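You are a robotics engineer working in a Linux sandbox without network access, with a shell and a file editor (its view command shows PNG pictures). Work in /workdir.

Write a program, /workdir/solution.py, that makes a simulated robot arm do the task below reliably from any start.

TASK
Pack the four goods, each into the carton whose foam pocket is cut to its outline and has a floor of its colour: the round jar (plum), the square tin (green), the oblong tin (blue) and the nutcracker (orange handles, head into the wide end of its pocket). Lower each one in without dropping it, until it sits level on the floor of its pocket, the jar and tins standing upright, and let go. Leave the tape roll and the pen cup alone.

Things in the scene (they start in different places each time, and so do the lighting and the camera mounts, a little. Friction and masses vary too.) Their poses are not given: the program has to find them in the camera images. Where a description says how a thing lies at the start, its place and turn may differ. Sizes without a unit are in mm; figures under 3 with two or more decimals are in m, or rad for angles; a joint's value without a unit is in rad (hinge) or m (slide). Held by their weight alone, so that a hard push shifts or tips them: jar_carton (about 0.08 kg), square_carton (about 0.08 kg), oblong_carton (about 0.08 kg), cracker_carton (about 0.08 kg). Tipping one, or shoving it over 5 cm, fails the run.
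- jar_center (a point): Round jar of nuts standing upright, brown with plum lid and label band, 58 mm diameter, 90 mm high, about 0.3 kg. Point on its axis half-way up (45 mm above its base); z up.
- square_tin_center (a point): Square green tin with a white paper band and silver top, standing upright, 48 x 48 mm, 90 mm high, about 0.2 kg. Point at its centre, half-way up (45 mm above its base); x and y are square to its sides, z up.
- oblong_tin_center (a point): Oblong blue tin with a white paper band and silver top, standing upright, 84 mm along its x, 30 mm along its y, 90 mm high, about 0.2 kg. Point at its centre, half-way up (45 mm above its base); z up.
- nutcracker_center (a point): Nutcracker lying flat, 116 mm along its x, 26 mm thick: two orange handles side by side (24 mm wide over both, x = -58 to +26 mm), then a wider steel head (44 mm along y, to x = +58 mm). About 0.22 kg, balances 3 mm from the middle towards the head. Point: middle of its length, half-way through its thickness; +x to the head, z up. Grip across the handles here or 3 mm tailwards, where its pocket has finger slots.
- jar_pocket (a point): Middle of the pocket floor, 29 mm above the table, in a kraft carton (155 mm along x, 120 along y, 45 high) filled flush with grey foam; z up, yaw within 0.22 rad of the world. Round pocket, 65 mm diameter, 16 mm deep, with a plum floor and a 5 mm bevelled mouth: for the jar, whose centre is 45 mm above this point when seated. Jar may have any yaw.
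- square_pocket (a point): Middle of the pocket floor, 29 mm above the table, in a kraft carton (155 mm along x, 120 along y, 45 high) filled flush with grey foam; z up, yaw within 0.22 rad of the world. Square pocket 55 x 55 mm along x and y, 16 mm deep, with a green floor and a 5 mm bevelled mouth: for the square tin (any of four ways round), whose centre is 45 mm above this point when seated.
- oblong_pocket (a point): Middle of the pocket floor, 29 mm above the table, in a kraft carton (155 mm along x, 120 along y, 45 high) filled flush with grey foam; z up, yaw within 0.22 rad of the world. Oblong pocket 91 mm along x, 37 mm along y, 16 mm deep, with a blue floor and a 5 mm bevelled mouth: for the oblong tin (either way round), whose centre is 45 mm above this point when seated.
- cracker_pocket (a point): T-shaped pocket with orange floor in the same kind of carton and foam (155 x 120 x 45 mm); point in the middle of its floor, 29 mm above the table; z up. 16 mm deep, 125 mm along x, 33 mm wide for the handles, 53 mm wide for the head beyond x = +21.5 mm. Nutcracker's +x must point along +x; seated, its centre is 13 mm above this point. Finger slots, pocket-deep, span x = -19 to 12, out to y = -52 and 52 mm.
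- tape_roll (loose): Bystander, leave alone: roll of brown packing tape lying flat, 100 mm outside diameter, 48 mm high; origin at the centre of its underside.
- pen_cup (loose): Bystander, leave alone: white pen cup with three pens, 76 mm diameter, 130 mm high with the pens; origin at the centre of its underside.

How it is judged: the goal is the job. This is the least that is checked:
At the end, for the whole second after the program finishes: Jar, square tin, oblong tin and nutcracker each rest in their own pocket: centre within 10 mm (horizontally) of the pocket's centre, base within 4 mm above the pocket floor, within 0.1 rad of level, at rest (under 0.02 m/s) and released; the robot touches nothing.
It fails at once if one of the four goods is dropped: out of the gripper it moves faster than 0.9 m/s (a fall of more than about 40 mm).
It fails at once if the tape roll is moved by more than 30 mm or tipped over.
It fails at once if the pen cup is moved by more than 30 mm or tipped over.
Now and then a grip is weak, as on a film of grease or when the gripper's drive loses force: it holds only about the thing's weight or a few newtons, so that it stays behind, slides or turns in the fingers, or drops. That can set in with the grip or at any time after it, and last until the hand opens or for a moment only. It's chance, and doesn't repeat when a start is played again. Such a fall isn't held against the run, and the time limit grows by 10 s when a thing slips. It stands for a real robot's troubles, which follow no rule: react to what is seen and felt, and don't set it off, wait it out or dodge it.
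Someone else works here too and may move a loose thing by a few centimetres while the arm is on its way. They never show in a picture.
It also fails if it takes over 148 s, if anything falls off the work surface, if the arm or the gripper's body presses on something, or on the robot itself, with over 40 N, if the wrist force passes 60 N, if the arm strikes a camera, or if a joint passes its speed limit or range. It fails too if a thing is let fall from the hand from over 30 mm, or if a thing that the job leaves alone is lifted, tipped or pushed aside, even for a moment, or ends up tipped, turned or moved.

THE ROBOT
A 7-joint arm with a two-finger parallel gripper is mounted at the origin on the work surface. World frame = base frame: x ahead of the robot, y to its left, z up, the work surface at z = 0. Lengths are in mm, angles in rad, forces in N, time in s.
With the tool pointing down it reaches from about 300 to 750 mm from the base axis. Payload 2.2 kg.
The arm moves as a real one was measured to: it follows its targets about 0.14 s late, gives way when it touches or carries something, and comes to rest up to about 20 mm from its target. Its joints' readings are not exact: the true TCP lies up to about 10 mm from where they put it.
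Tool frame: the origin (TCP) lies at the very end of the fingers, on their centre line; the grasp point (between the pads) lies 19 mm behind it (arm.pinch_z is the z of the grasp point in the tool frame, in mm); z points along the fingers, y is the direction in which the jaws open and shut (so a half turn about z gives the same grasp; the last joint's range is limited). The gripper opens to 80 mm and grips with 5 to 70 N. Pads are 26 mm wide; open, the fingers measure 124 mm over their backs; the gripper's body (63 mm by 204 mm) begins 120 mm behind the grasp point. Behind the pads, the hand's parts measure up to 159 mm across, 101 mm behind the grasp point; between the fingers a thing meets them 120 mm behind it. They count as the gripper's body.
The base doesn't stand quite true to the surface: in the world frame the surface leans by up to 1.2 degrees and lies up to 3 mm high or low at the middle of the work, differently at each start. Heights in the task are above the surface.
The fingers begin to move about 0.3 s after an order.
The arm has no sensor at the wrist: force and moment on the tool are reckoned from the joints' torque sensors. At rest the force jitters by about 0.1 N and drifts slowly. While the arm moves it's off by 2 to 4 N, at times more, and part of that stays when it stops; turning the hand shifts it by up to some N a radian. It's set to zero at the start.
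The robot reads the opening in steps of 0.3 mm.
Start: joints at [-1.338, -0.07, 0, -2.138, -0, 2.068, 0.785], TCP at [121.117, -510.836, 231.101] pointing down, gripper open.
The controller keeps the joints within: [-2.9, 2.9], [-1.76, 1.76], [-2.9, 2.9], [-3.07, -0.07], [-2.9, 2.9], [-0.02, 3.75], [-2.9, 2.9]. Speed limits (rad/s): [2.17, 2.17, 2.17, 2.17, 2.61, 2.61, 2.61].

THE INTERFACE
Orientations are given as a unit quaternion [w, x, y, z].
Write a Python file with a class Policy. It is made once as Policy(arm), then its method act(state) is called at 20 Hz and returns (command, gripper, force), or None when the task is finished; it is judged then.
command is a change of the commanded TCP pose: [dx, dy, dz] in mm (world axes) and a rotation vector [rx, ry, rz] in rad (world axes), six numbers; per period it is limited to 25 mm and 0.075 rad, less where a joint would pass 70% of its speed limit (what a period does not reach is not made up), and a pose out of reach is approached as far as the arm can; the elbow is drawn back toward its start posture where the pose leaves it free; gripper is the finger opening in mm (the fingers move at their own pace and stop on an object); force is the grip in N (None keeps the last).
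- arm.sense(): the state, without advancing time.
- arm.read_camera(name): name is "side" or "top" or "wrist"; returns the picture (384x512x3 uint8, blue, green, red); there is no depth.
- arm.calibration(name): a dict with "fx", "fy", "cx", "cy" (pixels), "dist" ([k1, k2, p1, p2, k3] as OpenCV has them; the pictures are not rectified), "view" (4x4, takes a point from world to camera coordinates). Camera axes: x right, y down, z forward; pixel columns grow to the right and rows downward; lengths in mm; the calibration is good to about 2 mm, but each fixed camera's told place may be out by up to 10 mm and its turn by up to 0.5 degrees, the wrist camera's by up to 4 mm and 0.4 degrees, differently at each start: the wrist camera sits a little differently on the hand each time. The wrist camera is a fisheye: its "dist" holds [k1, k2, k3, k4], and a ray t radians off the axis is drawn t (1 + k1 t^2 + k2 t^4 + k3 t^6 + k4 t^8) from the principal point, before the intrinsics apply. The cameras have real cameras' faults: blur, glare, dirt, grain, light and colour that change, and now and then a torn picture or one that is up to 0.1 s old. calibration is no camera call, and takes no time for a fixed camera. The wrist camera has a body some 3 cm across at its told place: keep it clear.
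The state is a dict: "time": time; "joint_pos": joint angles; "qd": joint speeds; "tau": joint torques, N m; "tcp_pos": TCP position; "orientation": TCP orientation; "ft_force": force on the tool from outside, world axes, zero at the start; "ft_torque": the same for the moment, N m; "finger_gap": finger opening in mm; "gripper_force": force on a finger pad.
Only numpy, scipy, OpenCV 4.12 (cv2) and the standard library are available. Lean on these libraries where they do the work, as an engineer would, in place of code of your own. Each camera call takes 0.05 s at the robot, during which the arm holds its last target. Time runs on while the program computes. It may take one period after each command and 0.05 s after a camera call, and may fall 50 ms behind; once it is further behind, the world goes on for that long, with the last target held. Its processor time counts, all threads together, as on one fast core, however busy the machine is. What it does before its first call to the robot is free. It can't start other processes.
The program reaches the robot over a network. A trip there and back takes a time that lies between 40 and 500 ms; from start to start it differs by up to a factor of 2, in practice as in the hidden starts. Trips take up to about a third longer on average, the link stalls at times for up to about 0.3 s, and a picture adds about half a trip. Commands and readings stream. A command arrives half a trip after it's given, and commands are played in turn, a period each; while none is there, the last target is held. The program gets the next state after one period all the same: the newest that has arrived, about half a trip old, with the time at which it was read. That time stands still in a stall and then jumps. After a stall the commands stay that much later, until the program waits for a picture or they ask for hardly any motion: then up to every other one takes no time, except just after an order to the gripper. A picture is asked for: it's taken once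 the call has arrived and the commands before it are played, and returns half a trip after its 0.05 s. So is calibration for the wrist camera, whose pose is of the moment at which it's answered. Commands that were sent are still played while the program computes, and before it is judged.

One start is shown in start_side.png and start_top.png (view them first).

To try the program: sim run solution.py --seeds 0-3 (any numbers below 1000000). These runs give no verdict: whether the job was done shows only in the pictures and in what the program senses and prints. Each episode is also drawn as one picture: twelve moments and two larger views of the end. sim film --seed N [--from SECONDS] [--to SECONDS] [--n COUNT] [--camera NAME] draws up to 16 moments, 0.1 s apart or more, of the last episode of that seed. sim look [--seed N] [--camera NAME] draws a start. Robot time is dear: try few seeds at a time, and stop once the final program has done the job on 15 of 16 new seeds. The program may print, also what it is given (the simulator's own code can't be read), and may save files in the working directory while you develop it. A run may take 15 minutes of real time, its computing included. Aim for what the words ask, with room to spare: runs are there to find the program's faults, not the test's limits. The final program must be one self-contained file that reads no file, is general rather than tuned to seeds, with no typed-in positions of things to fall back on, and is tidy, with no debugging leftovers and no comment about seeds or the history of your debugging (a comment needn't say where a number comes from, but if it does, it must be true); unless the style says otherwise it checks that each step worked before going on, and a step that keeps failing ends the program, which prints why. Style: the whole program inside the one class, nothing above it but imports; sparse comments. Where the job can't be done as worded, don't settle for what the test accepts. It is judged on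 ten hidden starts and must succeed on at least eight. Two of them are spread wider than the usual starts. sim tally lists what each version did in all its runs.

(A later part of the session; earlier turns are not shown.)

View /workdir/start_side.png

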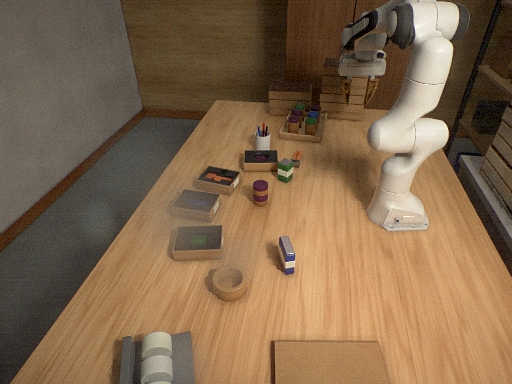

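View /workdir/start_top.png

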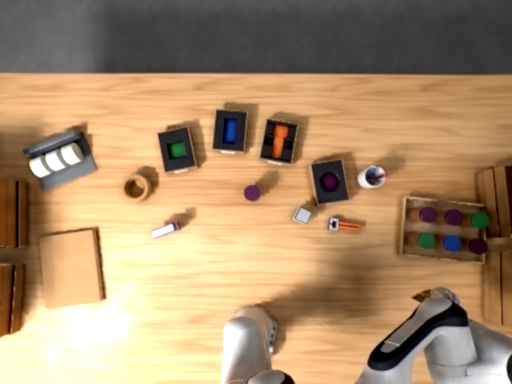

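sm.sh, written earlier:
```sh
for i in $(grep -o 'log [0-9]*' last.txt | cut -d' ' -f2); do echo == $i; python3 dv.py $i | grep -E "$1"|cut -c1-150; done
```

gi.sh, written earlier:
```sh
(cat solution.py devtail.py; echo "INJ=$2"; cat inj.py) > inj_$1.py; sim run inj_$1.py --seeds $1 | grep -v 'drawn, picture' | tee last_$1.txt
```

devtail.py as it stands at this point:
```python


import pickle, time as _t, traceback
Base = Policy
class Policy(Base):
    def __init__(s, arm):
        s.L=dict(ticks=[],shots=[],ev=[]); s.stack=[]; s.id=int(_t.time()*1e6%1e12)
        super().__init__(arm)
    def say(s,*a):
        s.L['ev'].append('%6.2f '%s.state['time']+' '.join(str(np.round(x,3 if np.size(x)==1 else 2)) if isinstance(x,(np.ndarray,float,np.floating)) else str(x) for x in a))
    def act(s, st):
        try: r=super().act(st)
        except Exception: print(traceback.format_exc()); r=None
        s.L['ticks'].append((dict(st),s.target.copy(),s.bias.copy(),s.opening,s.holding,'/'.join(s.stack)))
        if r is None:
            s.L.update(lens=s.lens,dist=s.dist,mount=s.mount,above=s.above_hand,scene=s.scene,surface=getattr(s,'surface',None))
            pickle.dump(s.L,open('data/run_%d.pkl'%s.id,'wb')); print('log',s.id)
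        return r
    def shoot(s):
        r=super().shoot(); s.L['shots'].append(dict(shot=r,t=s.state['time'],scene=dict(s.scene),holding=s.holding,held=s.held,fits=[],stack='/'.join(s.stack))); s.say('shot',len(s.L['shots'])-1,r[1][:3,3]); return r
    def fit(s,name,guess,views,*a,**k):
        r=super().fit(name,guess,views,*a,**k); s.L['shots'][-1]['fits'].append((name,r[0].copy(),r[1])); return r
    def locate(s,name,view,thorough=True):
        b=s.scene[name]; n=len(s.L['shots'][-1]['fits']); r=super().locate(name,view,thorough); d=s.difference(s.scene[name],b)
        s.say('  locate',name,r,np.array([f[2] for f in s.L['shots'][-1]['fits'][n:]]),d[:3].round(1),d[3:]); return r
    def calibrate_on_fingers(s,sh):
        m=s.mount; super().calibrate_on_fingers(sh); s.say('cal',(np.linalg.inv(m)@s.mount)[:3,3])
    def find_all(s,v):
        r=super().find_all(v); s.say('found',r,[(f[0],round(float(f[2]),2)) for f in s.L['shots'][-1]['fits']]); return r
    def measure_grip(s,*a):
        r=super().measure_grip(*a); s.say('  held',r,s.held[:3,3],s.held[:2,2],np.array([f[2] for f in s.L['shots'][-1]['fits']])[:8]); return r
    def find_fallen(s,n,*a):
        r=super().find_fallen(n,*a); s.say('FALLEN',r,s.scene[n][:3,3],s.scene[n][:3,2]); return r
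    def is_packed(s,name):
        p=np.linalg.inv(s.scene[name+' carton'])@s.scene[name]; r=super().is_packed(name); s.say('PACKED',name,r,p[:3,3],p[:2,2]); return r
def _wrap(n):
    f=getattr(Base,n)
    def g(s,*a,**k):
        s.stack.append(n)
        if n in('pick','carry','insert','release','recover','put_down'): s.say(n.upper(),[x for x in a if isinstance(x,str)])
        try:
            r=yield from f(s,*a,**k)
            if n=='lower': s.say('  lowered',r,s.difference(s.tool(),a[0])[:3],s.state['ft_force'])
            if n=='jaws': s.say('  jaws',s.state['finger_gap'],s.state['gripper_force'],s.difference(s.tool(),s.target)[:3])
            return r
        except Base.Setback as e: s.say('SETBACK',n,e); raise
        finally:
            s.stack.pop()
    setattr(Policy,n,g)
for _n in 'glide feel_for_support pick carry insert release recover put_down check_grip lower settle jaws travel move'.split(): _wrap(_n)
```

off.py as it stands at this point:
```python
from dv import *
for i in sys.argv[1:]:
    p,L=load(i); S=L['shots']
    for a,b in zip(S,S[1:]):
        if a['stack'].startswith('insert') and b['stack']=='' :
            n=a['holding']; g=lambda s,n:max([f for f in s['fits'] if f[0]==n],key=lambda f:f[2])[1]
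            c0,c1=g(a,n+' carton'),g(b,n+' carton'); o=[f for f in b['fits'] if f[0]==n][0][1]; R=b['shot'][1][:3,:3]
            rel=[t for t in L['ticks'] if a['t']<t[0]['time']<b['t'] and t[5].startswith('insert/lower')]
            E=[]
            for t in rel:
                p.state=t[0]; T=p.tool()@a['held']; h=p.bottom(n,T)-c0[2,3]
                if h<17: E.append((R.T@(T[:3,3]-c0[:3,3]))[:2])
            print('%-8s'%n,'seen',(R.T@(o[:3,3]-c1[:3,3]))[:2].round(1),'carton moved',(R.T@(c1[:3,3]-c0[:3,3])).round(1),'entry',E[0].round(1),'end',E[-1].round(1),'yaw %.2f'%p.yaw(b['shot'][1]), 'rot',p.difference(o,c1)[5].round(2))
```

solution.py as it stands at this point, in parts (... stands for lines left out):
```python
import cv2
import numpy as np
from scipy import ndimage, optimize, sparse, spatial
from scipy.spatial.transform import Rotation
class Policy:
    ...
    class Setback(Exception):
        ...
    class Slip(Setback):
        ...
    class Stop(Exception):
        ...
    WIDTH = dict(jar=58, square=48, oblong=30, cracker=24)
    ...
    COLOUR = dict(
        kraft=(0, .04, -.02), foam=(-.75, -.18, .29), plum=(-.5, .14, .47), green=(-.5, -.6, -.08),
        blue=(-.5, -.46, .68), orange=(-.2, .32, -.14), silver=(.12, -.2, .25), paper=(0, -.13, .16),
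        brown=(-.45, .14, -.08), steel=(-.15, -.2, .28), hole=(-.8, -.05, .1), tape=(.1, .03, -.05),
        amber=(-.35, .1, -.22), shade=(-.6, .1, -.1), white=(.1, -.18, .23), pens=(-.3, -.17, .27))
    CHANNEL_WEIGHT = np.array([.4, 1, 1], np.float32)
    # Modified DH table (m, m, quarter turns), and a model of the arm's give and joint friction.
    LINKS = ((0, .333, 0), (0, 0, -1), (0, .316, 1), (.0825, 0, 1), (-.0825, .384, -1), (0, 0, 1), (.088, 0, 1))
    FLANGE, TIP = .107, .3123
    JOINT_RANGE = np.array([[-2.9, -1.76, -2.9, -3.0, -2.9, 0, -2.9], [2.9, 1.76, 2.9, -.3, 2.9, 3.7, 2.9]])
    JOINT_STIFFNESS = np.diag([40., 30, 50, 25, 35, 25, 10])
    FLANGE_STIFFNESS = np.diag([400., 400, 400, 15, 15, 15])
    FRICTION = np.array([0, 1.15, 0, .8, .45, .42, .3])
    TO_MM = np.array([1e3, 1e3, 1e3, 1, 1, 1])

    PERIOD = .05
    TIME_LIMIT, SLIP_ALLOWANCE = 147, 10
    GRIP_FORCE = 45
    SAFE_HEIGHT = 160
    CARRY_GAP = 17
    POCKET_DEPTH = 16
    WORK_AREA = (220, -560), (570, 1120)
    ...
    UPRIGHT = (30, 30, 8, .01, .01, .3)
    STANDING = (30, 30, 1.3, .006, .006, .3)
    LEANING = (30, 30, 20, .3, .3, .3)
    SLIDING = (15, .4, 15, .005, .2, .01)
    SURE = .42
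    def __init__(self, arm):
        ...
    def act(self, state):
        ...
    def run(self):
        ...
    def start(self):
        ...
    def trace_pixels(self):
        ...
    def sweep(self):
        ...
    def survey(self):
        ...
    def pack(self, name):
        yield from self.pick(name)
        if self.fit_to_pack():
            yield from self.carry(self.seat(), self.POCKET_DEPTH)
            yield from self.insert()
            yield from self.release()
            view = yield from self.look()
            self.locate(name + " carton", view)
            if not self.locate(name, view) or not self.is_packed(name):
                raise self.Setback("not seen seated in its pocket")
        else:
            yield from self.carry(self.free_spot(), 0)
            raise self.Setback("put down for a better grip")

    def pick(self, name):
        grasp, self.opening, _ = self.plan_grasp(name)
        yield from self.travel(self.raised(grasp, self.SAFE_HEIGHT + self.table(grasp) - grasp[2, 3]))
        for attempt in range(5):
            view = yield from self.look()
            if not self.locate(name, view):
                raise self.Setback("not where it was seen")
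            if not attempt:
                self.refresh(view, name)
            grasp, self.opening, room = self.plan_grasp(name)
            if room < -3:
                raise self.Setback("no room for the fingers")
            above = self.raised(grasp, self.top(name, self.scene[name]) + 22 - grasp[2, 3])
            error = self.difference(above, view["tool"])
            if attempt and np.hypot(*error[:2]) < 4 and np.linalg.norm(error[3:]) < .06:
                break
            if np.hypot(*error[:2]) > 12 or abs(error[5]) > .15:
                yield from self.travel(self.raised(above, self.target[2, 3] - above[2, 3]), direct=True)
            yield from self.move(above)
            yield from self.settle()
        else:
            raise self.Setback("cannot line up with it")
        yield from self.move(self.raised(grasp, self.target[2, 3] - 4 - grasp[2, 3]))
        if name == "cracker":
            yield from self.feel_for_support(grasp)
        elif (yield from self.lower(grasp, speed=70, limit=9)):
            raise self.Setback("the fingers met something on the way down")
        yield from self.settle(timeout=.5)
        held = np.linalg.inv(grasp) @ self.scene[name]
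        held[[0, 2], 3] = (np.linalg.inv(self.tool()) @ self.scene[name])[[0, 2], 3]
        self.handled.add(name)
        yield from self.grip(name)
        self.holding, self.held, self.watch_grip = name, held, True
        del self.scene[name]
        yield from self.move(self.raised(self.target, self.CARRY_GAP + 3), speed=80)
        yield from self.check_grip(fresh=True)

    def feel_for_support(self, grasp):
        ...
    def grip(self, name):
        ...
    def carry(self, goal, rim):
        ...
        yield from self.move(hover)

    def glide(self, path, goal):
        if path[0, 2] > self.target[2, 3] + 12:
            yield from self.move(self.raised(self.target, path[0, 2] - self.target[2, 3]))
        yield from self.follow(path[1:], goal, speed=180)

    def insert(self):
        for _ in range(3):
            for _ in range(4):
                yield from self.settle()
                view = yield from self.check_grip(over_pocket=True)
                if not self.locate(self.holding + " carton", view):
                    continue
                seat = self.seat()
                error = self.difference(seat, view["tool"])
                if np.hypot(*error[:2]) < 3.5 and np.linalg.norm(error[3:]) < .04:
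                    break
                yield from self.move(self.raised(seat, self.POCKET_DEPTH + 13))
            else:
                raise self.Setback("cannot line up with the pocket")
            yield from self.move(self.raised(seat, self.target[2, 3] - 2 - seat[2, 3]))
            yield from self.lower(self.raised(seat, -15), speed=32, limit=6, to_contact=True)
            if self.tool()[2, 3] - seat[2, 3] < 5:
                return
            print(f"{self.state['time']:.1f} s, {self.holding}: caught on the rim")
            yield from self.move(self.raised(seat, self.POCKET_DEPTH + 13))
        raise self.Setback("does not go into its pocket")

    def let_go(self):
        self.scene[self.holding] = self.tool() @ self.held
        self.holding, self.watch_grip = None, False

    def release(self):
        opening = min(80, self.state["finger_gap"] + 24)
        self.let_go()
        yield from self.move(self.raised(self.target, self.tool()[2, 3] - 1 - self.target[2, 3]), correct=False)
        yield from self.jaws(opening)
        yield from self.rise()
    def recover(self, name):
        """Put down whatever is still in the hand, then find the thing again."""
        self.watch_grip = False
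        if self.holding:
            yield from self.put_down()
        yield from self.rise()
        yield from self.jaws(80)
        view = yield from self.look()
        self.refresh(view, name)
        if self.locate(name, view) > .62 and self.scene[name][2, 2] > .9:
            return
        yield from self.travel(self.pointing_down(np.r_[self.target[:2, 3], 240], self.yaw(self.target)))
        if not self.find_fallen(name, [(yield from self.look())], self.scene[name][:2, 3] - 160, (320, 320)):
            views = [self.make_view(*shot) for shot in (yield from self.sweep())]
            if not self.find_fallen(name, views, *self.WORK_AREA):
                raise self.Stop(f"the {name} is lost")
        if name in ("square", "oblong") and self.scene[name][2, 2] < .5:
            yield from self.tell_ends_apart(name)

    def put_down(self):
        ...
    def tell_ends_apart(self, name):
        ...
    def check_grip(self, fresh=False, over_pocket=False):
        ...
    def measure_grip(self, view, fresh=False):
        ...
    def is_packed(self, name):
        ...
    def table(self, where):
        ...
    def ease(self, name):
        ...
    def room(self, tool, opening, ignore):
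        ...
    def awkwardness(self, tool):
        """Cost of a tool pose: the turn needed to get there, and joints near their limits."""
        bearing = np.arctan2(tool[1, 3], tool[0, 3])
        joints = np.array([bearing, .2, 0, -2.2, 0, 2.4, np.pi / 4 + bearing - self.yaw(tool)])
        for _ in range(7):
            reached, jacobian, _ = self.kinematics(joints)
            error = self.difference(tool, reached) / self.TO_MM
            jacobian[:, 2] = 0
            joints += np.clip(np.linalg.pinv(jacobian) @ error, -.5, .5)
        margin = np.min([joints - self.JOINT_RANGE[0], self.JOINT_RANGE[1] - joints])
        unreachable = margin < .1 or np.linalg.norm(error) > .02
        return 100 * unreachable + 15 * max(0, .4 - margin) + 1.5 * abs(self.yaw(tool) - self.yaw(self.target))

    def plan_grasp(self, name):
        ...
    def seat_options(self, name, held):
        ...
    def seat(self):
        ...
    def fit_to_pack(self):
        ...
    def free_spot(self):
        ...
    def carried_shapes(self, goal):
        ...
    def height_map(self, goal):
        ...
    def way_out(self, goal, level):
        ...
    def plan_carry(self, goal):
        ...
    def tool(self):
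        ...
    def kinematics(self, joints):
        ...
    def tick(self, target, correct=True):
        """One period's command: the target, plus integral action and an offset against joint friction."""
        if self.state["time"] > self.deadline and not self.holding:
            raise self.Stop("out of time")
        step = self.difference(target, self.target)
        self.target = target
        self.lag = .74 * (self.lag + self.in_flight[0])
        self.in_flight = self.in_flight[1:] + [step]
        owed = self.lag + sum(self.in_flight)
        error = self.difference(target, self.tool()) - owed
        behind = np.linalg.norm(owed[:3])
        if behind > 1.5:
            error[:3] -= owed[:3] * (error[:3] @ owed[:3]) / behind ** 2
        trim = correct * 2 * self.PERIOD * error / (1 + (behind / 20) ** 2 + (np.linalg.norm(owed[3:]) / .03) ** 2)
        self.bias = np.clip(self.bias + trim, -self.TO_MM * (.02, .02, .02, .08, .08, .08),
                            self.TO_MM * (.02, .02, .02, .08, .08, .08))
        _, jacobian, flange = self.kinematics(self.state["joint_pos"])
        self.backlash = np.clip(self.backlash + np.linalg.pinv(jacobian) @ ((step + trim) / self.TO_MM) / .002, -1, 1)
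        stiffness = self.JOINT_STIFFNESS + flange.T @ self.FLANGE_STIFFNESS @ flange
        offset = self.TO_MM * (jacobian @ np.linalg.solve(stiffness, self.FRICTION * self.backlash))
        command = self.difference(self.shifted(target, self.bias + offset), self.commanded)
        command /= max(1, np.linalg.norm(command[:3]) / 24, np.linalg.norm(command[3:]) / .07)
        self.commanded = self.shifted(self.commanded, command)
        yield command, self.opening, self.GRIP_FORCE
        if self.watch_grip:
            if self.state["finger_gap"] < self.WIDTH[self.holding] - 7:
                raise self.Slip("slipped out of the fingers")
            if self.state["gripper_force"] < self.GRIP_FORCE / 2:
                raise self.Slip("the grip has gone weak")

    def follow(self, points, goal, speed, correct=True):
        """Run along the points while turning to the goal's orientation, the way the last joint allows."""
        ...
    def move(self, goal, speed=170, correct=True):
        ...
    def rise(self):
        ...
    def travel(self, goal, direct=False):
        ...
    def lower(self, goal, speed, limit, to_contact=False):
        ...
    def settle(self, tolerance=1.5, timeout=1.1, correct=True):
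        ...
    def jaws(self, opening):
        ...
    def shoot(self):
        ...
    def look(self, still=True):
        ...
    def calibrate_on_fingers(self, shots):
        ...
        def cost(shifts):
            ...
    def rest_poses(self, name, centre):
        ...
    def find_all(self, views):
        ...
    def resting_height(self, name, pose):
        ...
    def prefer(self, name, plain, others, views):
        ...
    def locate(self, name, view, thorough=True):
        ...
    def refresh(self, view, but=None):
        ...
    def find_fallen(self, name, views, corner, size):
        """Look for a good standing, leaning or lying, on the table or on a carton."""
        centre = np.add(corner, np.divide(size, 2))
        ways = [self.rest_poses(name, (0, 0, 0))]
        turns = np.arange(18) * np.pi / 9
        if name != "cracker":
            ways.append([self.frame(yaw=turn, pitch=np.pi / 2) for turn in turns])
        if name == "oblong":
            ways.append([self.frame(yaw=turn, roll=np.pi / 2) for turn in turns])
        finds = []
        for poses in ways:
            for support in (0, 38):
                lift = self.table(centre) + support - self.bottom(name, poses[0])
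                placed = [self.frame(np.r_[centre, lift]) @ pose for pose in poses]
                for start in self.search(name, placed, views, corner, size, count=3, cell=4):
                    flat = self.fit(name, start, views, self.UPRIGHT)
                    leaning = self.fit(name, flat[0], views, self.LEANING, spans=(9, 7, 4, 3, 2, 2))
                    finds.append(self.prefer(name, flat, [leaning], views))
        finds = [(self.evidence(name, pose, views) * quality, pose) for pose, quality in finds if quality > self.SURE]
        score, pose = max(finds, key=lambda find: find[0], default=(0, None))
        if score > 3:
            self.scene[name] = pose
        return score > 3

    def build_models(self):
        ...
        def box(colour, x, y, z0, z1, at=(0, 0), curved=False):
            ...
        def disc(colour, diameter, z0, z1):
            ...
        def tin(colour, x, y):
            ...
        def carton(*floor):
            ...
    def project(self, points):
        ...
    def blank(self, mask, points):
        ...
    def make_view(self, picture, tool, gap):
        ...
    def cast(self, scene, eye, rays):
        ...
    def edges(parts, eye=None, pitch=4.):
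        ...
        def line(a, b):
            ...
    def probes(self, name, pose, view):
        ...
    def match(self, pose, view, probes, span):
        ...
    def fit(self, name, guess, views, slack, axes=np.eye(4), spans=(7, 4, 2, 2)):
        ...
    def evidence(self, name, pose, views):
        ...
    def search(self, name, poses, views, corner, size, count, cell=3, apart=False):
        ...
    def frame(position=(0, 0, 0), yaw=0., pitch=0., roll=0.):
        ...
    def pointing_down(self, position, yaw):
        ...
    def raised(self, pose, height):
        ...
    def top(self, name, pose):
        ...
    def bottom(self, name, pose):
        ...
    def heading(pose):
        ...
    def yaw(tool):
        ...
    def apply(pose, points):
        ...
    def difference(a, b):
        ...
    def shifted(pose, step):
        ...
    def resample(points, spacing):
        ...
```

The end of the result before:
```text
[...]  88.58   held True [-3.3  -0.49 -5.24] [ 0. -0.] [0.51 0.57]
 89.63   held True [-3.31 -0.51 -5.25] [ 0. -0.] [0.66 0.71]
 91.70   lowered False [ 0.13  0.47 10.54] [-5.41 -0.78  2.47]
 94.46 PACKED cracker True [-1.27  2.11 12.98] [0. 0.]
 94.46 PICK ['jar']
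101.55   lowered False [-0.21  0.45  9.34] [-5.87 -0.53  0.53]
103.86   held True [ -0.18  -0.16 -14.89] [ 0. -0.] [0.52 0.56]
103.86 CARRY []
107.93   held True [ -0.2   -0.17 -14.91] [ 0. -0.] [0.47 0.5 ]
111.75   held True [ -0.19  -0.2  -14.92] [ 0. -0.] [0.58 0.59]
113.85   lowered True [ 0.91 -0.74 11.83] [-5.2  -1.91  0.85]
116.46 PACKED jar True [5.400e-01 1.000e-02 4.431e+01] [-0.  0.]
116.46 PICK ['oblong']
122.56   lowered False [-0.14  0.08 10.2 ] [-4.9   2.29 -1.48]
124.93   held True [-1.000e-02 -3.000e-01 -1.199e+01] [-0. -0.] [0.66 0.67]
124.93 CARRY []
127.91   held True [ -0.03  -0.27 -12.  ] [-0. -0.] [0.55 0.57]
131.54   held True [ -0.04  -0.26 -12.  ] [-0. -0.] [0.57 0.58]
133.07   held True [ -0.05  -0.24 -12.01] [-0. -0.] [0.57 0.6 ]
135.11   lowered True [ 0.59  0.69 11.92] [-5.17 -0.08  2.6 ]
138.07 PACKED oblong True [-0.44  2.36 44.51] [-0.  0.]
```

```bash
cd /workdir; sed -i 's/s.id=int(_t.time()\*1e6%1e12)/s.id=int.from_bytes(__import__("os").urandom(4),"big")/' devtail.py; sim film --seed 11 --from 30 --to 62 --n 16 --camera wrist; python3 dv.py 217231185393 | awk '$1>21&&$1<56' | grep -v 'carton\|tape' | cut -c1-140
```

```text
picture: /workdir/pics/part_1_11.png
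 21.65 RECOVER ['square']
 22.26   jaws 78.1 0.0 [-1.59 -0.35  3.13]
 22.65 shot 6 [430.58 147.77 158.99]
 22.65   locate jar 0.615 [0.615] [-3.9 -2.7  0.3] [ 0.   -0.   -0.01]
 22.65   locate oblong 0.564 [0.564] [-4.5 -1.6 -1.3] [-0.    0.01  0.01]
 22.65   locate square 0.476 [0.22 0.33 0.24 0.48 0.4 ] [ 5.   6.1 -5.7] [-0.05 -0.01  0.05]
 24.59 shot 7 [430.68 146.79 243.07]
 24.59 FALLEN True [445.18 164.7   23.4 ] [-0.05  1.    0.03]
 27.49 shot 8 [381.19  14.12 188.81]
 29.54 shot 9 [381.79 272.59 189.82]
 29.54 PACKED square False [-180.76   31.55   -2.54] [0.15 0.99]
 29.54 PICK ['square']
 31.76 shot 10 [444.49 167.16 155.21]
 31.76   locate square 0.584 [0.58 0.26 0.6  0.57] [-2.9  0.4 -0. ] [-0.    0.    0.01]
 31.76   locate jar 0.702 [0.702] [ 2.6 -3.1 -0.1] [ 0.   -0.   -0.01]
 31.76   locate oblong 0.681 [0.681] [ 2.9 -2.9  0.4] [ 0. -0.  0.]
 31.76   locate cup 0.749 [0.749] [ 0.7 -4.   0. ] [0.01 0.   0.  ]
 34.21 shot 11 [443.71 159.28  74.94]
 34.21   locate square 0.603 [0.55 0.29 0.6  0.6 ] [-2.4  0.8 -0.7] [-0.01  0.06 -0.01]
 36.38 shot 12 [440.13 165.52  69.5 ]
 36.38   locate square 0.554 [0.55 0.27 0.56 0.56] [ 1.3 -0.6  0.4] [ 0.    0.   -0.01]
 38.73 shot 13 [442.49 158.81  73.01]
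 38.73   locate square 0.636 [0.64 0.28 0.64 0.64] [-1.5  0.8 -0.7] [0. 0. 0.]
 40.92 shot 14 [439.64 165.99  69.36]
 40.92   locate square 0.559 [0.56 0.27 0.56 0.56] [ 1.6 -1.2  0.5] [ 0.  0. -0.]
 42.27   lowered False [-3.76  2.38  5.68] [-3.56  0.84 -1.2 ]
 43.61   jaws 45.925 44.998 [ 0.42  2.11 -1.08]
 44.52 shot 15 [443.26 164.48  28.88]
 44.52   held True [ -5.69   0.53 -10.1 ] [ 0.87 -0.  ] [0.56 0.58]
 44.52 CARRY []
 47.17 RECOVER ['square']
 47.17 PUT_DOWN []
 47.57 shot 16 [430.64 169.76  49.93]
 47.57   held True [ -5.71   0.61 -10.11] [0.87 0.  ] [0.48 0.58]
 48.77   lowered True [ 1.89  3.2  15.51] [-6.35 -2.01  3.14]
 48.77 RELEASE []
 49.73   jaws 68.2 0.0 [5.03 5.31 4.21]
 51.33   jaws 78.1 0.0 [0.01 2.18 3.4 ]
 51.62 shot 17 [431.5  170.93 158.94]
 51.62   locate cracker 0.721 [0.721] [ 2.3 -4.3 -0.3] [-0.    0.   -0.01]
 51.62   locate square 0.605 [0.61 0.31 0.6  0.59] [ 3.1  2.  -5. ] [-0.03  0.   -0.02]
 54.42 shot 18 [431.95 169.99 239.85]
 54.42 FALLEN True [437.4  165.92  42.94] [-0. -0.  1.]
 54.42 PACKED square False [-191.92   39.39   16.53] [-0. -0.]
 54.42 PICK ['square']
```

View /workdir/pics/part_1_11.png

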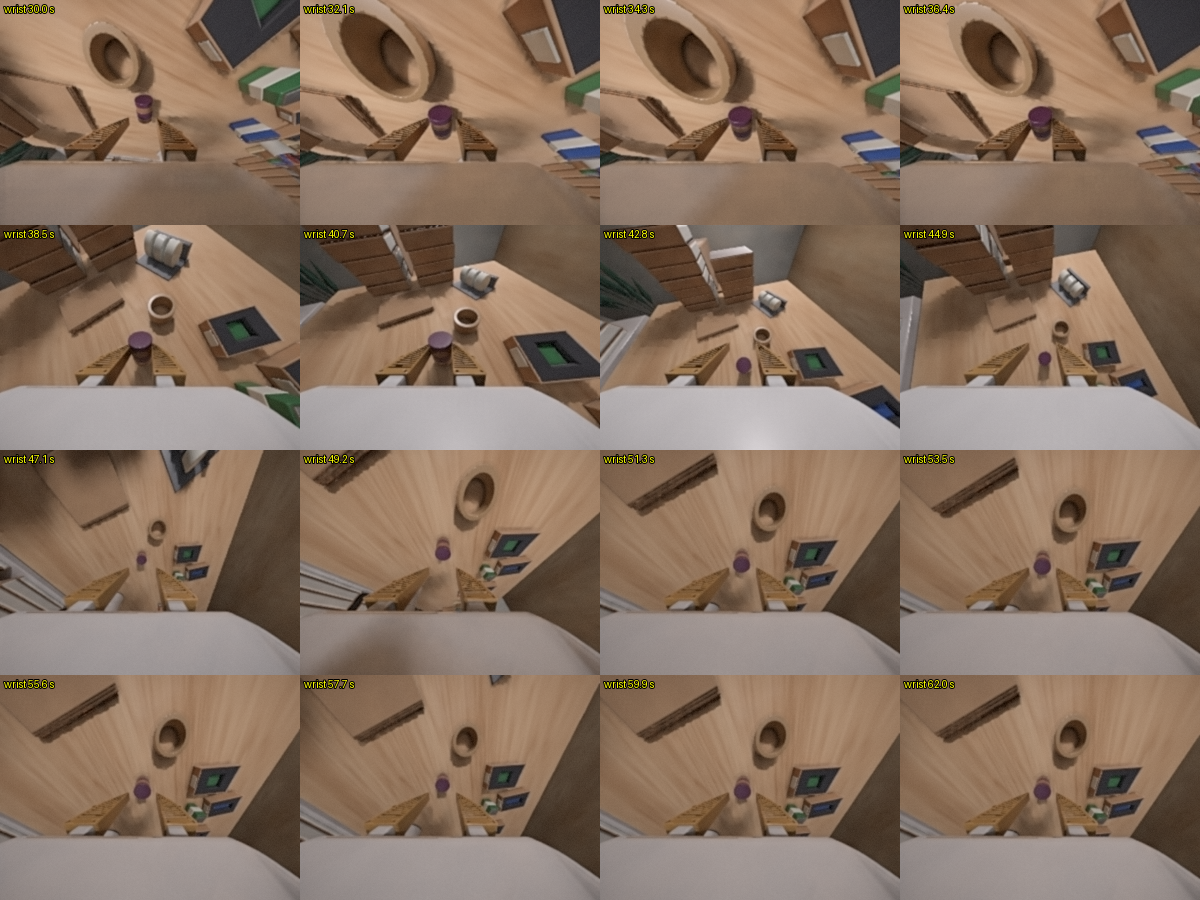

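```bash
cd /workdir; python3 - <<'E'
s=open('solution.py').read()
def rep(a,b):
    global s
    assert s.count(a)==1,(s.count(a),a)
    s=s.replace(a,b)
def between(a,b,new):
    global s
    i=s.index(a); j=s.index(b,i); s=s[:i]+new+s[j:]
between("        self.bias = np.clip(","        stiffness =",'''        self.bias = np.clip(self.bias + trim, -self.MAX_BIAS, self.MAX_BIAS)
        _, jacobian, flange = self.kinematics(self.state["joint_pos"])
        to_joints = np.linalg.pinv(jacobian) / self.TO_MM
        self.backlash = np.clip(self.backlash + to_joints @ (step + trim) / .002, -1, 1)
''')
rep('''        command /= max(1, np.linalg.norm(command[:3]) / 24, np.linalg.norm(command[3:]) / .07)
''','''        excess = max(1, np.linalg.norm(command[:3]) / 24, np.linalg.norm(command[3:]) / .07,
                     np.abs(to_joints @ command / self.JOINT_SPEED).max() / (.6 * self.PERIOD))
        command /= excess
''')
rep('''                raise self.Slip("the grip has gone weak")
''','''                raise self.Slip("the grip has gone weak")
        if excess > 1.7:
            yield from self.tick(target, correct=False)
''')
rep("    JOINT_STIFFNESS =","    JOINT_SPEED = np.array([2.17, 2.17, 2.17, 2.17, 2.61, 2.61, 2.61])\n    JOINT_STIFFNESS =")
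rep("    TO_MM =","    MAX_BIAS = np.array([60, 60, 60, .4, .4, .4])\n    TO_MM =")
rep('''        return 100 * unreachable + 15 * max(0, .4 - margin) + 1.5 * abs(self.yaw(tool) - self.yaw(self.target))
''','''        turn = abs(self.yaw(tool) - self.yaw(self.target)) + 2 * np.linalg.norm(tool[:3, 2] - self.target[:3, 2])
        return 100 * unreachable + 15 * max(0, .4 - margin) + 1.5 * turn
''')
rep("if attempt and np.hypot(*error[:2]) < 4 and np.linalg.norm(error[3:]) < .06:","if attempt and np.hypot(*error[:2]) < 3 + attempt and np.linalg.norm(error[3:]) < .04 + .02 * attempt:")
rep("if self.locate(name, view) > .62","if self.locate(name, view) > .6")
open('solution.py','w').write(s)
E
bash gi.sh 11 "[('topple','jar')]" & sleep 1; bash gi.sh 12 "[('drop','square','carry/glide',14,3),('drop','jar','insert/settle',3,8),('drop','cracker','insert/settle',3,8)]"; wait; cat last_11.txt last_12.txt > last.txt; bash sm.sh 'held|lowered|PACKED|SETB|locate.* 0 |FALL|INJ|PICK|CARRY|PUT'
```

```text
seed 11: ran (124.27 s, 6.02 s of it while the program computed)
  peaks (forces smoothed over 0.04 s; joint_speed as a share of its limit): {'wrist_N': 12.53, 'joint_speed': 0.74}
  printed:
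    21.3 s, jar: toppled on purpose
    39.0 s, jar: put down for a better grip
    All four goods are packed.
    log 4270506313
1 run
seed 12: stopped at 148.01 s: out of time (148.01 s, 8.32 s of it while the program computed)
  peaks (forces smoothed over 0.04 s; joint_speed as a share of its limit): {'wrist_N': 10.86, 'joint_speed': 0.51}
  printed:
    17.2 s, square: the grip has gone weak
    51.9 s, jar: the grip has gone weak
    70.4 s, cracker: the grip has gone weak
    80.6 s, cracker: not where it was seen
    97.7 s, cracker: caught on the rim
    101.2 s, cracker: caught on the rim
    104.6 s, cracker: caught on the rim
    105.3 s, cracker: does not go into its pocket
    121.0 s, cracker: caught on the rim
    124.3 s, cracker: caught on the rim
    127.4 s, cracker: caught on the rim
    127.9 s, cracker: does not go into its pocket
    144.3 s, cracker: caught on the rim
    147.4 s, cracker: caught on the rim
1 run
== 4270506313
  7.22 PICK ['jar']
 10.30   locate tape 0 [0.37 0.28] [0. 0. 0.] [0. 0. 0.]
 13.54   lowered False [-0.05  0.26 12.79] [1.38 1.7  2.05]
 15.78   held True [  0.89   0.09 -13.49] [-0.  0.] [0.66 0.67]
 15.78 CARRY []
 19.12   lowered True [ 1.59 -0.33 39.19] [4.32 0.92 8.62]
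 22.00   locate jar 0 [0.17 0.2  0.41 0.48 0.14] [0. 0. 0.] [0. 0. 0.]
 24.18 FALLEN True [359.37 366.58   2.45] [ 0.87  0.49 -0.  ]
 24.18 PACKED jar False [-357.57  464.5   -21.88] [0.75 0.66]
 24.18 PICK ['jar']
 33.04   lowered False [-0.66 -0.7   7.16] [1.5  1.47 0.89]
 35.17   held True [ -6.68  -0.39 -10.34] [ 0.87 -0.  ] [0.59 0.59]
 35.17 CARRY []
 38.96 PUT_DOWN []
 39.34   held True [ -6.65  -0.4  -10.34] [ 0.87 -0.  ] [0.42 0.18 0.43 0.43 0.51 0.51 0.3  0.11]
 40.96   lowered True [ 4.79  3.66 11.69] [-0.6  -2.34  2.85]
 46.89 FALLEN True [352.   355.66  30.14] [0.04 0.06 1.  ]
 46.89 PACKED jar False [-362.4   452.25    5.82] [0.04 0.06]
 46.89 PICK ['jar']
 52.62   lowered False [-1.52  0.72  8.44] [ 0.96  1.44 -0.1 ]
 56.66   held True [  0.52  -0.42 -14.36] [-0. -0.] [0.69 0.71]
 56.66 CARRY []
 60.66   held True [  0.52  -0.42 -14.36] [-0. -0.] [0.57 0.61]
 63.60   held True [  0.57  -0.43 -14.35] [ 0. -0.] [0.66 0.69]
 65.63   lowered True [ 1.4   0.33 12.79] [-1.51  1.48  7.47]
 68.17 PACKED jar True [ 0.86  2.14 44.97] [-0.  0.]
 68.17 PICK ['cracker']
 74.40   lowered True [ 0.52 -0.54 21.59] [-3.4   4.62 12.37]
 76.88   held True [ 3.46  0.32 -7.99] [-0. -0.] [0.65 0.67]
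 76.88 CARRY []
 80.57   held True [ 3.43  0.27 -8.01] [-0. -0.] [0.59 0.64]
 82.03   held True [ 3.38  0.26 -8.02] [-0. -0.] [0.68 0.73]
 84.07   lowered True [ 0.9  -0.77 14.71] [0.05 1.86 6.45]
 86.73 PACKED cracker True [-0.41 -0.31 13.09] [ 0. -0.]
 86.73 PICK ['square']
 93.17   lowered False [-0.48 -0.03  8.87] [ 1.87 -0.25  1.27]
 95.31   held True [ -0.14  -0.04 -12.01] [-0. -0.] [0.53 0.52]
 95.31 CARRY []
 98.39   held True [ -0.11  -0.04 -12.01] [-0. -0.] [0.58 0.58]
100.35   lowered False [ 0.07 -0.15 10.68] [-0.74 -0.61  3.63]
103.03 PACKED square True [ 1.59 -0.6  44.94] [0.01 0.  ]
103.03 PICK ['oblong']
109.72   lowered False [-0.63  0.13  9.11] [-0.78 -0.65  3.78]
112.08   held True [ -0.03  -0.55 -10.47] [-0.  0.] [0.52 0.58]
112.08 CARRY []
115.32   held True [ -0.04  -0.55 -10.48] [-0.  0.] [0.51 0.63]
118.28   held True [ -0.05  -0.55 -10.49] [-0.  0.] [0.55 0.66]
120.31   lowered True [-0.07 -0.36  9.99] [-2.42 -0.4   5.99]
122.78 PACKED oblong True [ 1.36 -1.11 44.87] [0. 0.]
```

```bash
cd /workdir; sim film --seed 12 --from 69 --to 99 --n 16 --camera wrist;  python3 dv.py 4270506313 | awk '$1>22&&$1<58' | grep -v 'carton\|tape' | cut -c1-140; python3 dv.py 4270506313 t 36 39 | awk 'NR%4==0' | cut -c1-140
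```

View /workdir/pics/part_2_12.png

```text
picture: /workdir/pics/part_2_12.png
 24.18 shot 7 [334.27 353.21 244.23]
 24.18 FALLEN True [359.37 366.58   2.45] [ 0.87  0.49 -0.  ]
 24.18 PACKED jar False [-357.57  464.5   -21.88] [0.75 0.66]
 24.18 PICK ['jar']
 26.94 shot 8 [357.51 365.06 149.7 ]
 26.94   locate jar 0.582 [0.58 0.32 0.69 0.69] [-13.6  -4.8   0.4] [ 0. -0. -0.]
 29.83 shot 9 [344.22 362.16  54.64]
 29.83   locate jar 0.673 [0.5  0.27 0.66 0.67] [ 6.7  1.3 14.5] [ 0.06  0.   -0.01]
 31.67 shot 10 [350.32 362.35  68.69]
 31.67   locate jar 0.677 [0.68 0.29 0.68 0.68] [ 0.3  0.5 -0.3] [ 0. -0.  0.]
 33.04   lowered False [-0.66 -0.7   7.16] [1.5  1.47 0.89]
 34.29   jaws 55.0 44.994 [1.67 1.01 0.99]
 35.17 shot 11 [353.55 364.22  23.67]
 35.17   held True [ -6.68  -0.39 -10.34] [ 0.87 -0.  ] [0.59 0.59]
 35.17 CARRY []
 38.96 RECOVER ['jar']
 38.96 PUT_DOWN []
 39.34 shot 12 [344.76 374.07  45.95]
 39.34   held True [ -6.65  -0.4  -10.34] [ 0.87 -0.  ] [0.42 0.18 0.43 0.43 0.51 0.51 0.3  0.11]
 40.96   lowered True [ 4.79  3.66 11.69] [-0.6  -2.34  2.85]
 40.96 RELEASE []
 41.91   jaws 77.825 0.0 [6.68 2.01 2.24]
 43.06   jaws 78.925 0.0 [7.16 0.31 2.86]
 43.83 shot 13 [347.57 371.32 152.42]
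 43.83   locate jar 0.556 [0.56 0.1  0.57 0.56] [ 1.6 -4.3 -1.1] [-0.02  0.   -0.  ]
 46.89 shot 14 [349.14 372.28 240.15]
 46.89 FALLEN True [352.   355.66  30.14] [0.04 0.06 1.  ]
 46.89 PACKED jar False [-362.4   452.25    5.82] [0.04 0.06]
 46.89 PICK ['jar']
 49.07 shot 15 [353.09 354.1  149.23]
 49.07   locate jar 0.735 [0.74 0.75 0.77] [1.1 1.6 3.8] [ 0.06 -0.04 -0.  ]
 50.96 shot 16 [353.85 358.06 102.34]
 50.96   locate jar 0.701 [0.7  0.23 0.73 0.73] [-0.   0.2  1. ] [0.   0.   0.04]
 52.62   lowered False [-1.52  0.72  8.44] [ 0.96  1.44 -0.1 ]
 53.58   jaws 73.15 0.0 [-1.42  0.35 -0.35]
 54.62   jaws 77.55 0.0 [-0.74  0.49 -0.15]
 55.66   jaws 55.275 44.931 [-0.21  0.48  0.03]
 56.66 shot 17 [353.05 357.56  41.32]
 56.66   held True [  0.52  -0.42 -14.36] [-0. -0.] [0.69 0.71]
 56.66 CARRY []
36.16 [351.6 364.1  51.4] [ 8.   0.8 -6.4] [ -80.  124. -103.] [ 1.3 -0.4  4.1] [ 2.5 -0.3 -4.1] 55.0 45.0 carry/glide
36.35 [351.3 365.1  51.4] [ 13.3   4.9 -11.3] [-135.  168. -147.] [ 1.2 -0.5  4.1] [ 2.   0.9 -2.3] 55.0 45.0 carry/glide
36.56 [351.  366.   51.4] [ 13.5   9.9 -10.2] [-154.  154. -147.] [ 1.1 -0.5  4.2] [ 2.5  2.  -2.9] 55.0 45.0 carry/glide
36.76 [350.7 366.9  51.4] [10.7  7.6 -7. ] [-173.  133. -139.] [ 1.1 -0.5  4.2] [ 1.9  1.5 -2.9] 55.0 45.0 carry/glide
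36.95 [350.4 367.8  51.3] [ 1.2  6.2 -6.5] [-194.  136. -145.] [ 1.1 -0.6  4.2] [ 0.5  1.2 -3.4] 55.0 45.0 carry/glide
37.16 [350.3 368.3  51.3] [-4.9 -0.4 -6.6] [-193.  124. -134.] [ 1.1 -0.6  4.3] [ 0.5  0.8 -2.2] 55.0 45.0 carry/glide
37.36 [350.2 368.5  51.3] [-5.1 -3.9 -6. ] [-186.  108. -122.] [ 1.1 -0.6  4.3] [ 2.2  2.  -1.4] 55.0 45.0 carry/glide
37.55 [350.1 368.7  51.3] [-6.2 -7.8 -5.7] [-190.   98. -116.] [ 1.2 -0.5  4.3] [ 0.7  0.7 -2. ] 55.0 45.0 carry/glide
37.75 [350.  369.   51.3] [-2.8 -5.9 -3.3] [-192.   88. -114.] [ 1.2 -0.5  4.4] [ 0.3  0.4 -3.9] 55.0 45.0 carry/glide
37.96 [349.9 369.2  51.3] [-5.9 -2.4 -4.6] [-189.   94. -103.] [ 1.2 -0.5  4.4] [ 0.5 -2.4 -1.4] 55.0 45.0 carry/glide
38.15 [349.8 369.7  51.3] [-7.  -1.  -5.5] [-224.  101. -117.] [ 1.3 -0.4  4.4] [ 0.5 -0.1 -0.7] 55.0 45.0 carry/glide
38.36 [349.6 370.3  51.3] [-3.9  2.6 -3.1] [-258.   95. -130.] [ 1.3 -0.5  4.5] [-0.4  0.  -1.6] 55.0 45.0 carry/glide
38.55 [349.4 370.8  51.3] [-5.7  0.4 -0.9] [-249.   82. -112.] [ 1.4 -0.5  4.5] [-0.1 -0.8 -1.3] 55.0 45.0 carry/glide
38.76 [349.4 370.9  50.8] [-3.5 -2.6 -1.2] [-164.   66.  -73.] [ 1.5 -0.5  4.5] [ 0.6 -0.2 -1.3] 55.0 45.0 carry/move
38.96 [349.4 370.9  48.4] [-4.6 -5.3 -4.1] [-126.   63.  -51.] [2.1 0.2 4.6] [ 0.4 -0.4 -0.9] 55.0 45.0 recover/put_down/settle
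```

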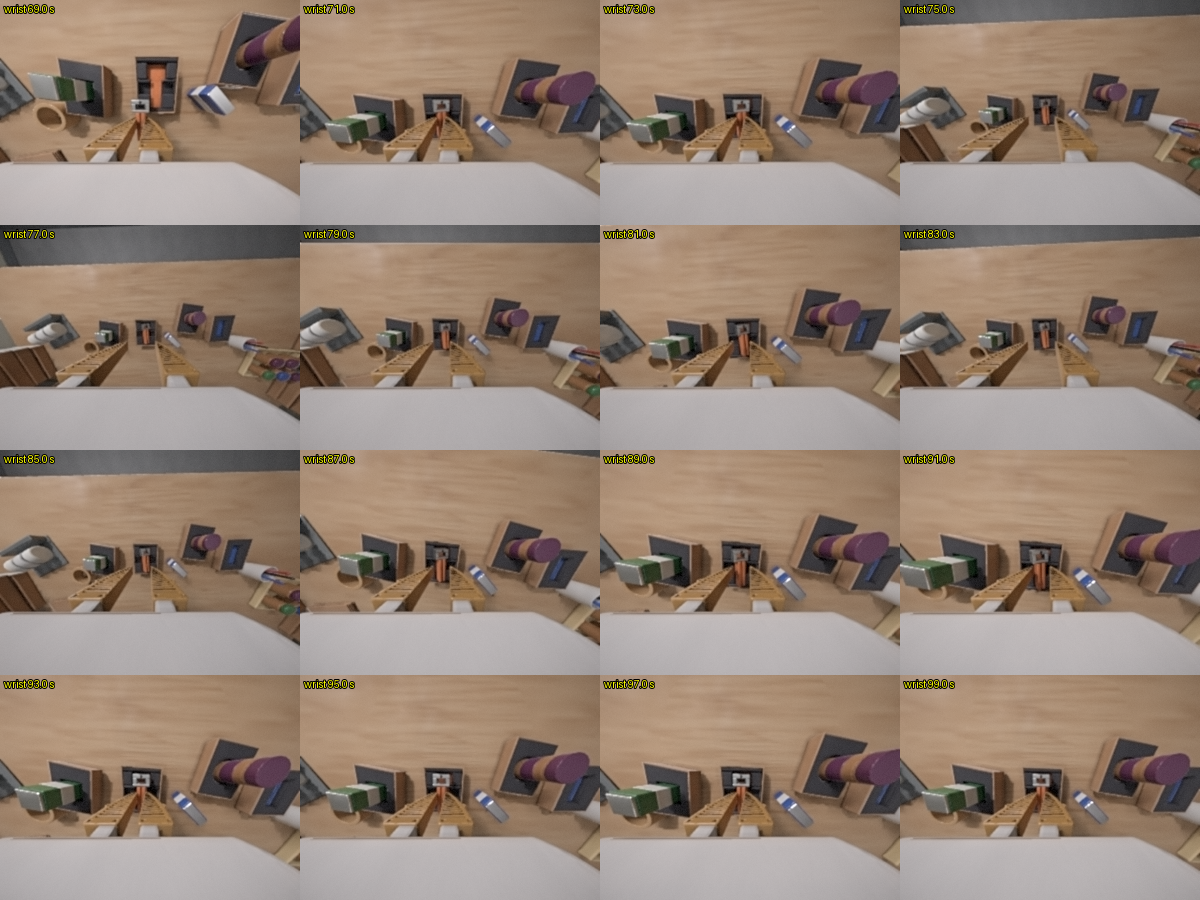

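```bash
cd /workdir; python3 - <<'E'
s=open('solution.py').read()
def rep(a,b):
    global s
    assert s.count(a)==1,(s.count(a),a)
    s=s.replace(a,b)
def between(a,b,new):
    global s
    i=s.index(a); j=s.index(b,i); s=s[:i]+new+s[j:]
between('''        if self.fit_to_pack():
            yield from self.carry''','''    def pick(''','''        if self.fit_to_pack():
            yield from self.carry(self.seat(), self.POCKET_DEPTH)
            if (yield from self.insert()):
                yield from self.release()
                view = yield from self.look()
                self.locate(name + " carton", view)
                if self.locate(name, view) and self.is_packed(name):
                    return
                raise self.Setback("not seen seated in its pocket")
        yield from self.carry(self.free_spot(), 0)
        raise self.Setback("put down for a better grip")

''')
between('''    def insert(self):''','''    def let_go''','''    def insert(self):
        """Line up over the pocket and lower until something bears; True if that is the pocket's floor."""
        for _ in range(2):
            seat = yield from self.line_up()
            if seat is None:
                break
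            yield from self.move(self.raised(seat, self.target[2, 3] - 2 - seat[2, 3]))
            yield from self.lower(self.raised(seat, -15), speed=32, limit=6, to_contact=True)
            if self.tool()[2, 3] - seat[2, 3] < 5:
                return True
            print(f"{self.state['time']:.1f} s, {self.holding}: caught on the rim")
            yield from self.move(self.raised(seat, self.POCKET_DEPTH + 13))
        return False

    def line_up(self):
        for attempt in range(4):
            yield from self.settle()
            view = yield from self.check_grip(over_pocket=True)
            if self.locate(self.holding + " carton", view):
                seat = self.seat()
                error = self.difference(seat, view["tool"])
                if np.hypot(*error[:2]) < 3.5 + attempt / 2 and np.linalg.norm(error[3:]) < .04:
                    return seat
                yield from self.move(self.raised(seat, self.POCKET_DEPTH + 13))
        return None

''')
between('''        gaps = []
''','''    # Vision''','''        first = gap = self.state["finger_gap"]
        since = self.state["time"]
        for _ in range(50):
            yield from self.tick(self.target, correct=False)
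            if abs(self.state["finger_gap"] - gap) > .4:
                gap, since = self.state["finger_gap"], self.state["time"]
            closed = gap < first - 2 and self.state["time"] - since > .14 and self.state["gripper_force"] > 1
            if gap > opening - 4 if opening else closed or gap < 2:
                return

''')
rep('''flat = self.fit(name, start, views, self.UPRIGHT)''','''flat = self.fit(name, start, views, self.UPRIGHT if support else self.STANDING)''')
open('solution.py','w').write(s)
s=open('devtail.py').read()
s=s.replace("        if r is None:","        if r is None or (st['time']>146 and not s.L.get('lens',None) is not None):").replace("in('pick','carry','insert'","in('pick','carry','line_up','insert'").replace("'glide ","'line_up glide ")
open('devtail.py','w').write(s)
E
sed -i "s/'insert\/settle'/'insert\/line_up\/settle'/" inj.py; sed -i "s/t\[5\].startswith('insert\/lower')/t[5].startswith('insert\/lower')/" off.py
bash gi.sh 12 "[('drop','cracker','insert/line_up/settle',3,8),('drop','oblong','carry/glide',62,8)]"; cp last_12.txt last.txt; bash sm.sh 'held|lowered|PACKED|SETB|locate cracker |locate.* 0 |FALL|INJ|PICK|CARRY|PUT|shot'|head -90
```

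```text
seed 12: ran (106.44 s, 6.22 s of it while the program computed)
  peaks (forces smoothed over 0.04 s; joint_speed as a share of its limit): {'wrist_N': 15.39, 'joint_speed': 0.28}
  printed:
    21.0 s, cracker: the grip has gone weak
    35.6 s, cracker: caught on the rim
    39.2 s, cracker: caught on the rim
    41.9 s, cracker: put down for a better grip
    56.6 s, cracker: the grip has gone weak
    80.4 s, cracker: not seen seated in its pocket
    92.5 s, cracker: caught on the rim
    95.5 s, cracker: caught on the rim
    98.1 s, cracker: put down for a better grip
    Stopped: the cracker keeps failing.
    log 3964781218
1 run
== 3964781218
  2.90 shot 0 [ 392.55 -278.55  308.93]
  4.92 shot 1 [481.26   0.86 309.92]
  6.94 shot 2 [389.67 279.03 311.8 ]
  6.94 PICK ['cracker']
  9.73 shot 3 [385.03 323.86 154.68]
  9.73   locate cracker 0.585 [0.58 0.38] [-0.  -2.   0.5] [0. 0. 0.]
  9.73   locate cracker carton 0.818 [0.818] [ 0.2 -3.6  0. ] [ 0.01  0.   -0.01]
 11.93 shot 4 [386.84 321.24  46.99]
 11.93   locate cracker 0.655 [0.66 0.33] [-0.3 -1.   0.3] [-0.  0.  0.]
 14.22   lowered True [ 0.18 -0.28 17.76] [-5.21 -3.43 13.79]
 16.81 shot 5 [385.05 320.    21.  ]
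 16.81   held True [  3.23   1.61 -11.56] [-0. -0.] [0.61 0.57]
 16.81 CARRY []
 18.46 shot 6 [424.59 247.15  16.55]
 18.46   held True [  3.2    1.63 -11.56] [-0. -0.] [0.6  0.62]
 20.63 INJECT
 21.03 SETBACK settle the grip has gone weak
 21.03 SETBACK line_up the grip has gone weak
 21.03 SETBACK insert the grip has gone weak
 21.03 PUT_DOWN []
 21.40 shot 7 [595.61 156.62  66.73]
 21.40   held True [1.18 1.53 3.27] [ 0.07 -0.  ] [0.21 0.35 0.59 0.59 0.59 0.57 0.3  0.22]
 24.38 shot 8 [593.83 157.24 168.7 ]
 24.38   locate cracker carton 0.851 [0.851] [-2.   0.4  0.1] [-0.  0. -0.]
 24.38   locate cracker 0.67 [0.67 0.27 0.75 0.74] [ 0.7  1.7 -3.7] [-0.01 -0.07 -0.02]
 24.38 PACKED cracker False [ 1.44  3.1  28.89] [0. 0.]
 24.38 PICK ['cracker']
 25.34 shot 9 [594.31 157.54 161.52]
 25.34   locate cracker 0.662 [0.66 0.22 0.78 0.78] [ 0.   0.4 -0. ] [-0.  0.  0.]
 25.34   locate cracker carton 0.861 [0.861] [-0.2  0.4  0.5] [-0.  0.  0.]
 27.15 shot 10 [594.57 157.59  91.47]
 27.15   locate cracker 0.639 [0.64 0.64 0.16 0.78 0.78] [ 0.1 -1.   0.3] [0.   0.   0.01]
 29.90   lowered False [-1.01  0.19  3.81] [-2.78 -0.63  4.64]
 32.58 shot 11 [596.91 157.08  63.18]
 32.58   held True [ 2.14  2.38 -9.09] [0. 0.] [0.62 0.7 ]
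 32.58 CARRY []
 34.19 shot 12 [592.83 156.37  66.93]
 34.19   held True [ 2.16  2.37 -9.08] [0. 0.] [0.63 0.68]
 34.19   locate cracker carton 0.726 [0.726] [-0.6 -0.7  3.3] [-0. -0. -0.]
 35.64   lowered True [-0.72 -0.89 23.24] [-3.66 -1.64  5.22]
 37.46 shot 13 [590.67 155.77  67.09]
 37.46   held True [ 2.18  2.37 -9.07] [0. 0.] [0.64 0.69]
 37.46   locate cracker carton 0.742 [0.742] [0.1 0.1 0.5] [-0.  0. -0.]
 39.20   lowered True [-1.23 -0.28 22.7 ] [-4.39 -1.17  6.5 ]
 39.80 CARRY []
 41.90 PUT_DOWN []
 42.30 shot 14 [410.21 153.07  17.7 ]
 42.30   held True [ 2.22  2.4  -9.06] [0. 0.] [0.52 0.59]
 43.19   lowered True [ 3.22  2.04 21.1 ] [-4.11 -2.26  5.78]
 46.45 shot 15 [412.94 151.98 165.33]
 46.45   locate cracker carton 0.825 [0.825] [1.8 1.2 0.2] [-0. -0.  0.]
 46.45   locate cracker 0.545 [0.55 0.28 0.68 0.67] [ -2.6   3.1 -11. ] [-0.    0.01  0.01]
 48.43 shot 16 [408.74 152.85 239.77]
 48.43 FALLEN True [417.34 152.8   48.94] [0. 0. 1.]
 48.43 PACKED cracker False [-179.62   -5.06   13.51] [ 0. -0.]
 48.43 PICK ['cracker']
 50.36 shot 17 [414.15 153.99 158.2 ]
 50.36   locate cracker 0.55 [0.55 0.18 0.68 0.68] [ -3.4   3.  -35.8] [ 0.   -0.    0.01]
 50.36   locate cracker carton 0.831 [0.831] [-0.1 -0.1  0.2] [-0. -0. -0.]
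 52.43 shot 18 [411.23 156.17  45.65]
 52.43   locate cracker 0.622 [0.62 0.22 0.7  0.7 ] [ 0.3 -0.4 -0.1] [ 0. -0.  0.]
 54.76   lowered True [-0.61  0.89 17.98] [-5.87 -2.13 10.29]
 56.61 SETBACK move the grip has gone weak
 56.61 SETBACK pick the grip has gone weak
 56.61 PUT_DOWN []
 56.98 shot 19 [410.96 156.28  12.01]
 56.98   held True [ 3.29  0.02 -9.56] [0. 0.] [0.52 0.58]
 58.05   lowered True [ 0.76  1.21 13.  ] [-3.35 -2.19  7.01]
 61.33 shot 20 [413.13 156.02 162.71]
 61.33   locate cracker carton 0.823 [0.823] [-0.1  0.   0.1] [0. 0. 0.]
 61.33   locate cracker 0.545 [0.55 0.28 0.69 0.69] [ 0.1  0.8 -2.9] [-0.    0.    0.01]
 62.91 shot 21 [410.89 154.71 242.73]
 62.91 FALLEN True [418.39 154.41  48.47] [0. 0. 1.]
 62.91 PACKED cracker False [-178.45   -3.65   12.79] [ 0. -0.]
 62.91 PICK ['cracker']
 64.73 shot 22 [415.74 154.58 155.95]
 64.73   locate cracker 0.545 [0.55 0.2  0.68 0.67] [ -2.9   2.9 -35.3] [ 0.   -0.    0.01]
 64.73   locate cracker carton 0.833 [0.833] [ 0.3 -0.1  0.2] [ 0. -0.  0.]
 67.41 shot 23 [413.79 157.44  47.53]
 67.41   locate cracker 0.637 [0.64 0.22 0.68 0.68] [-0.9 -0.9 -0. ] [0. 0. 0.]
 69.92   lowered True [ 1.09  0.82 17.63] [-5.59 -0.95 11.96]
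 72.80 shot 24 [411.82 156.79  21.45]
 72.80   held True [  2.35   1.5  -11.3 ] [-0. -0.] [0.57 0.53]
 72.80 CARRY []
 75.45 shot 25 [594.65 155.03  65.99]
 75.45   held True [  2.34   1.51 -11.32] [-0. -0.] [0.64 0.69]
 75.45   locate cracker carton 0.745 [0.745] [-1.9 -1.1 -0.8] [ 0.  0. -0.]
 77.62   lowered True [-0.65  0.17 13.77] [-3.   -0.27  6.4 ]
 80.38 shot 26 [591.73 157.19 168.64]
```

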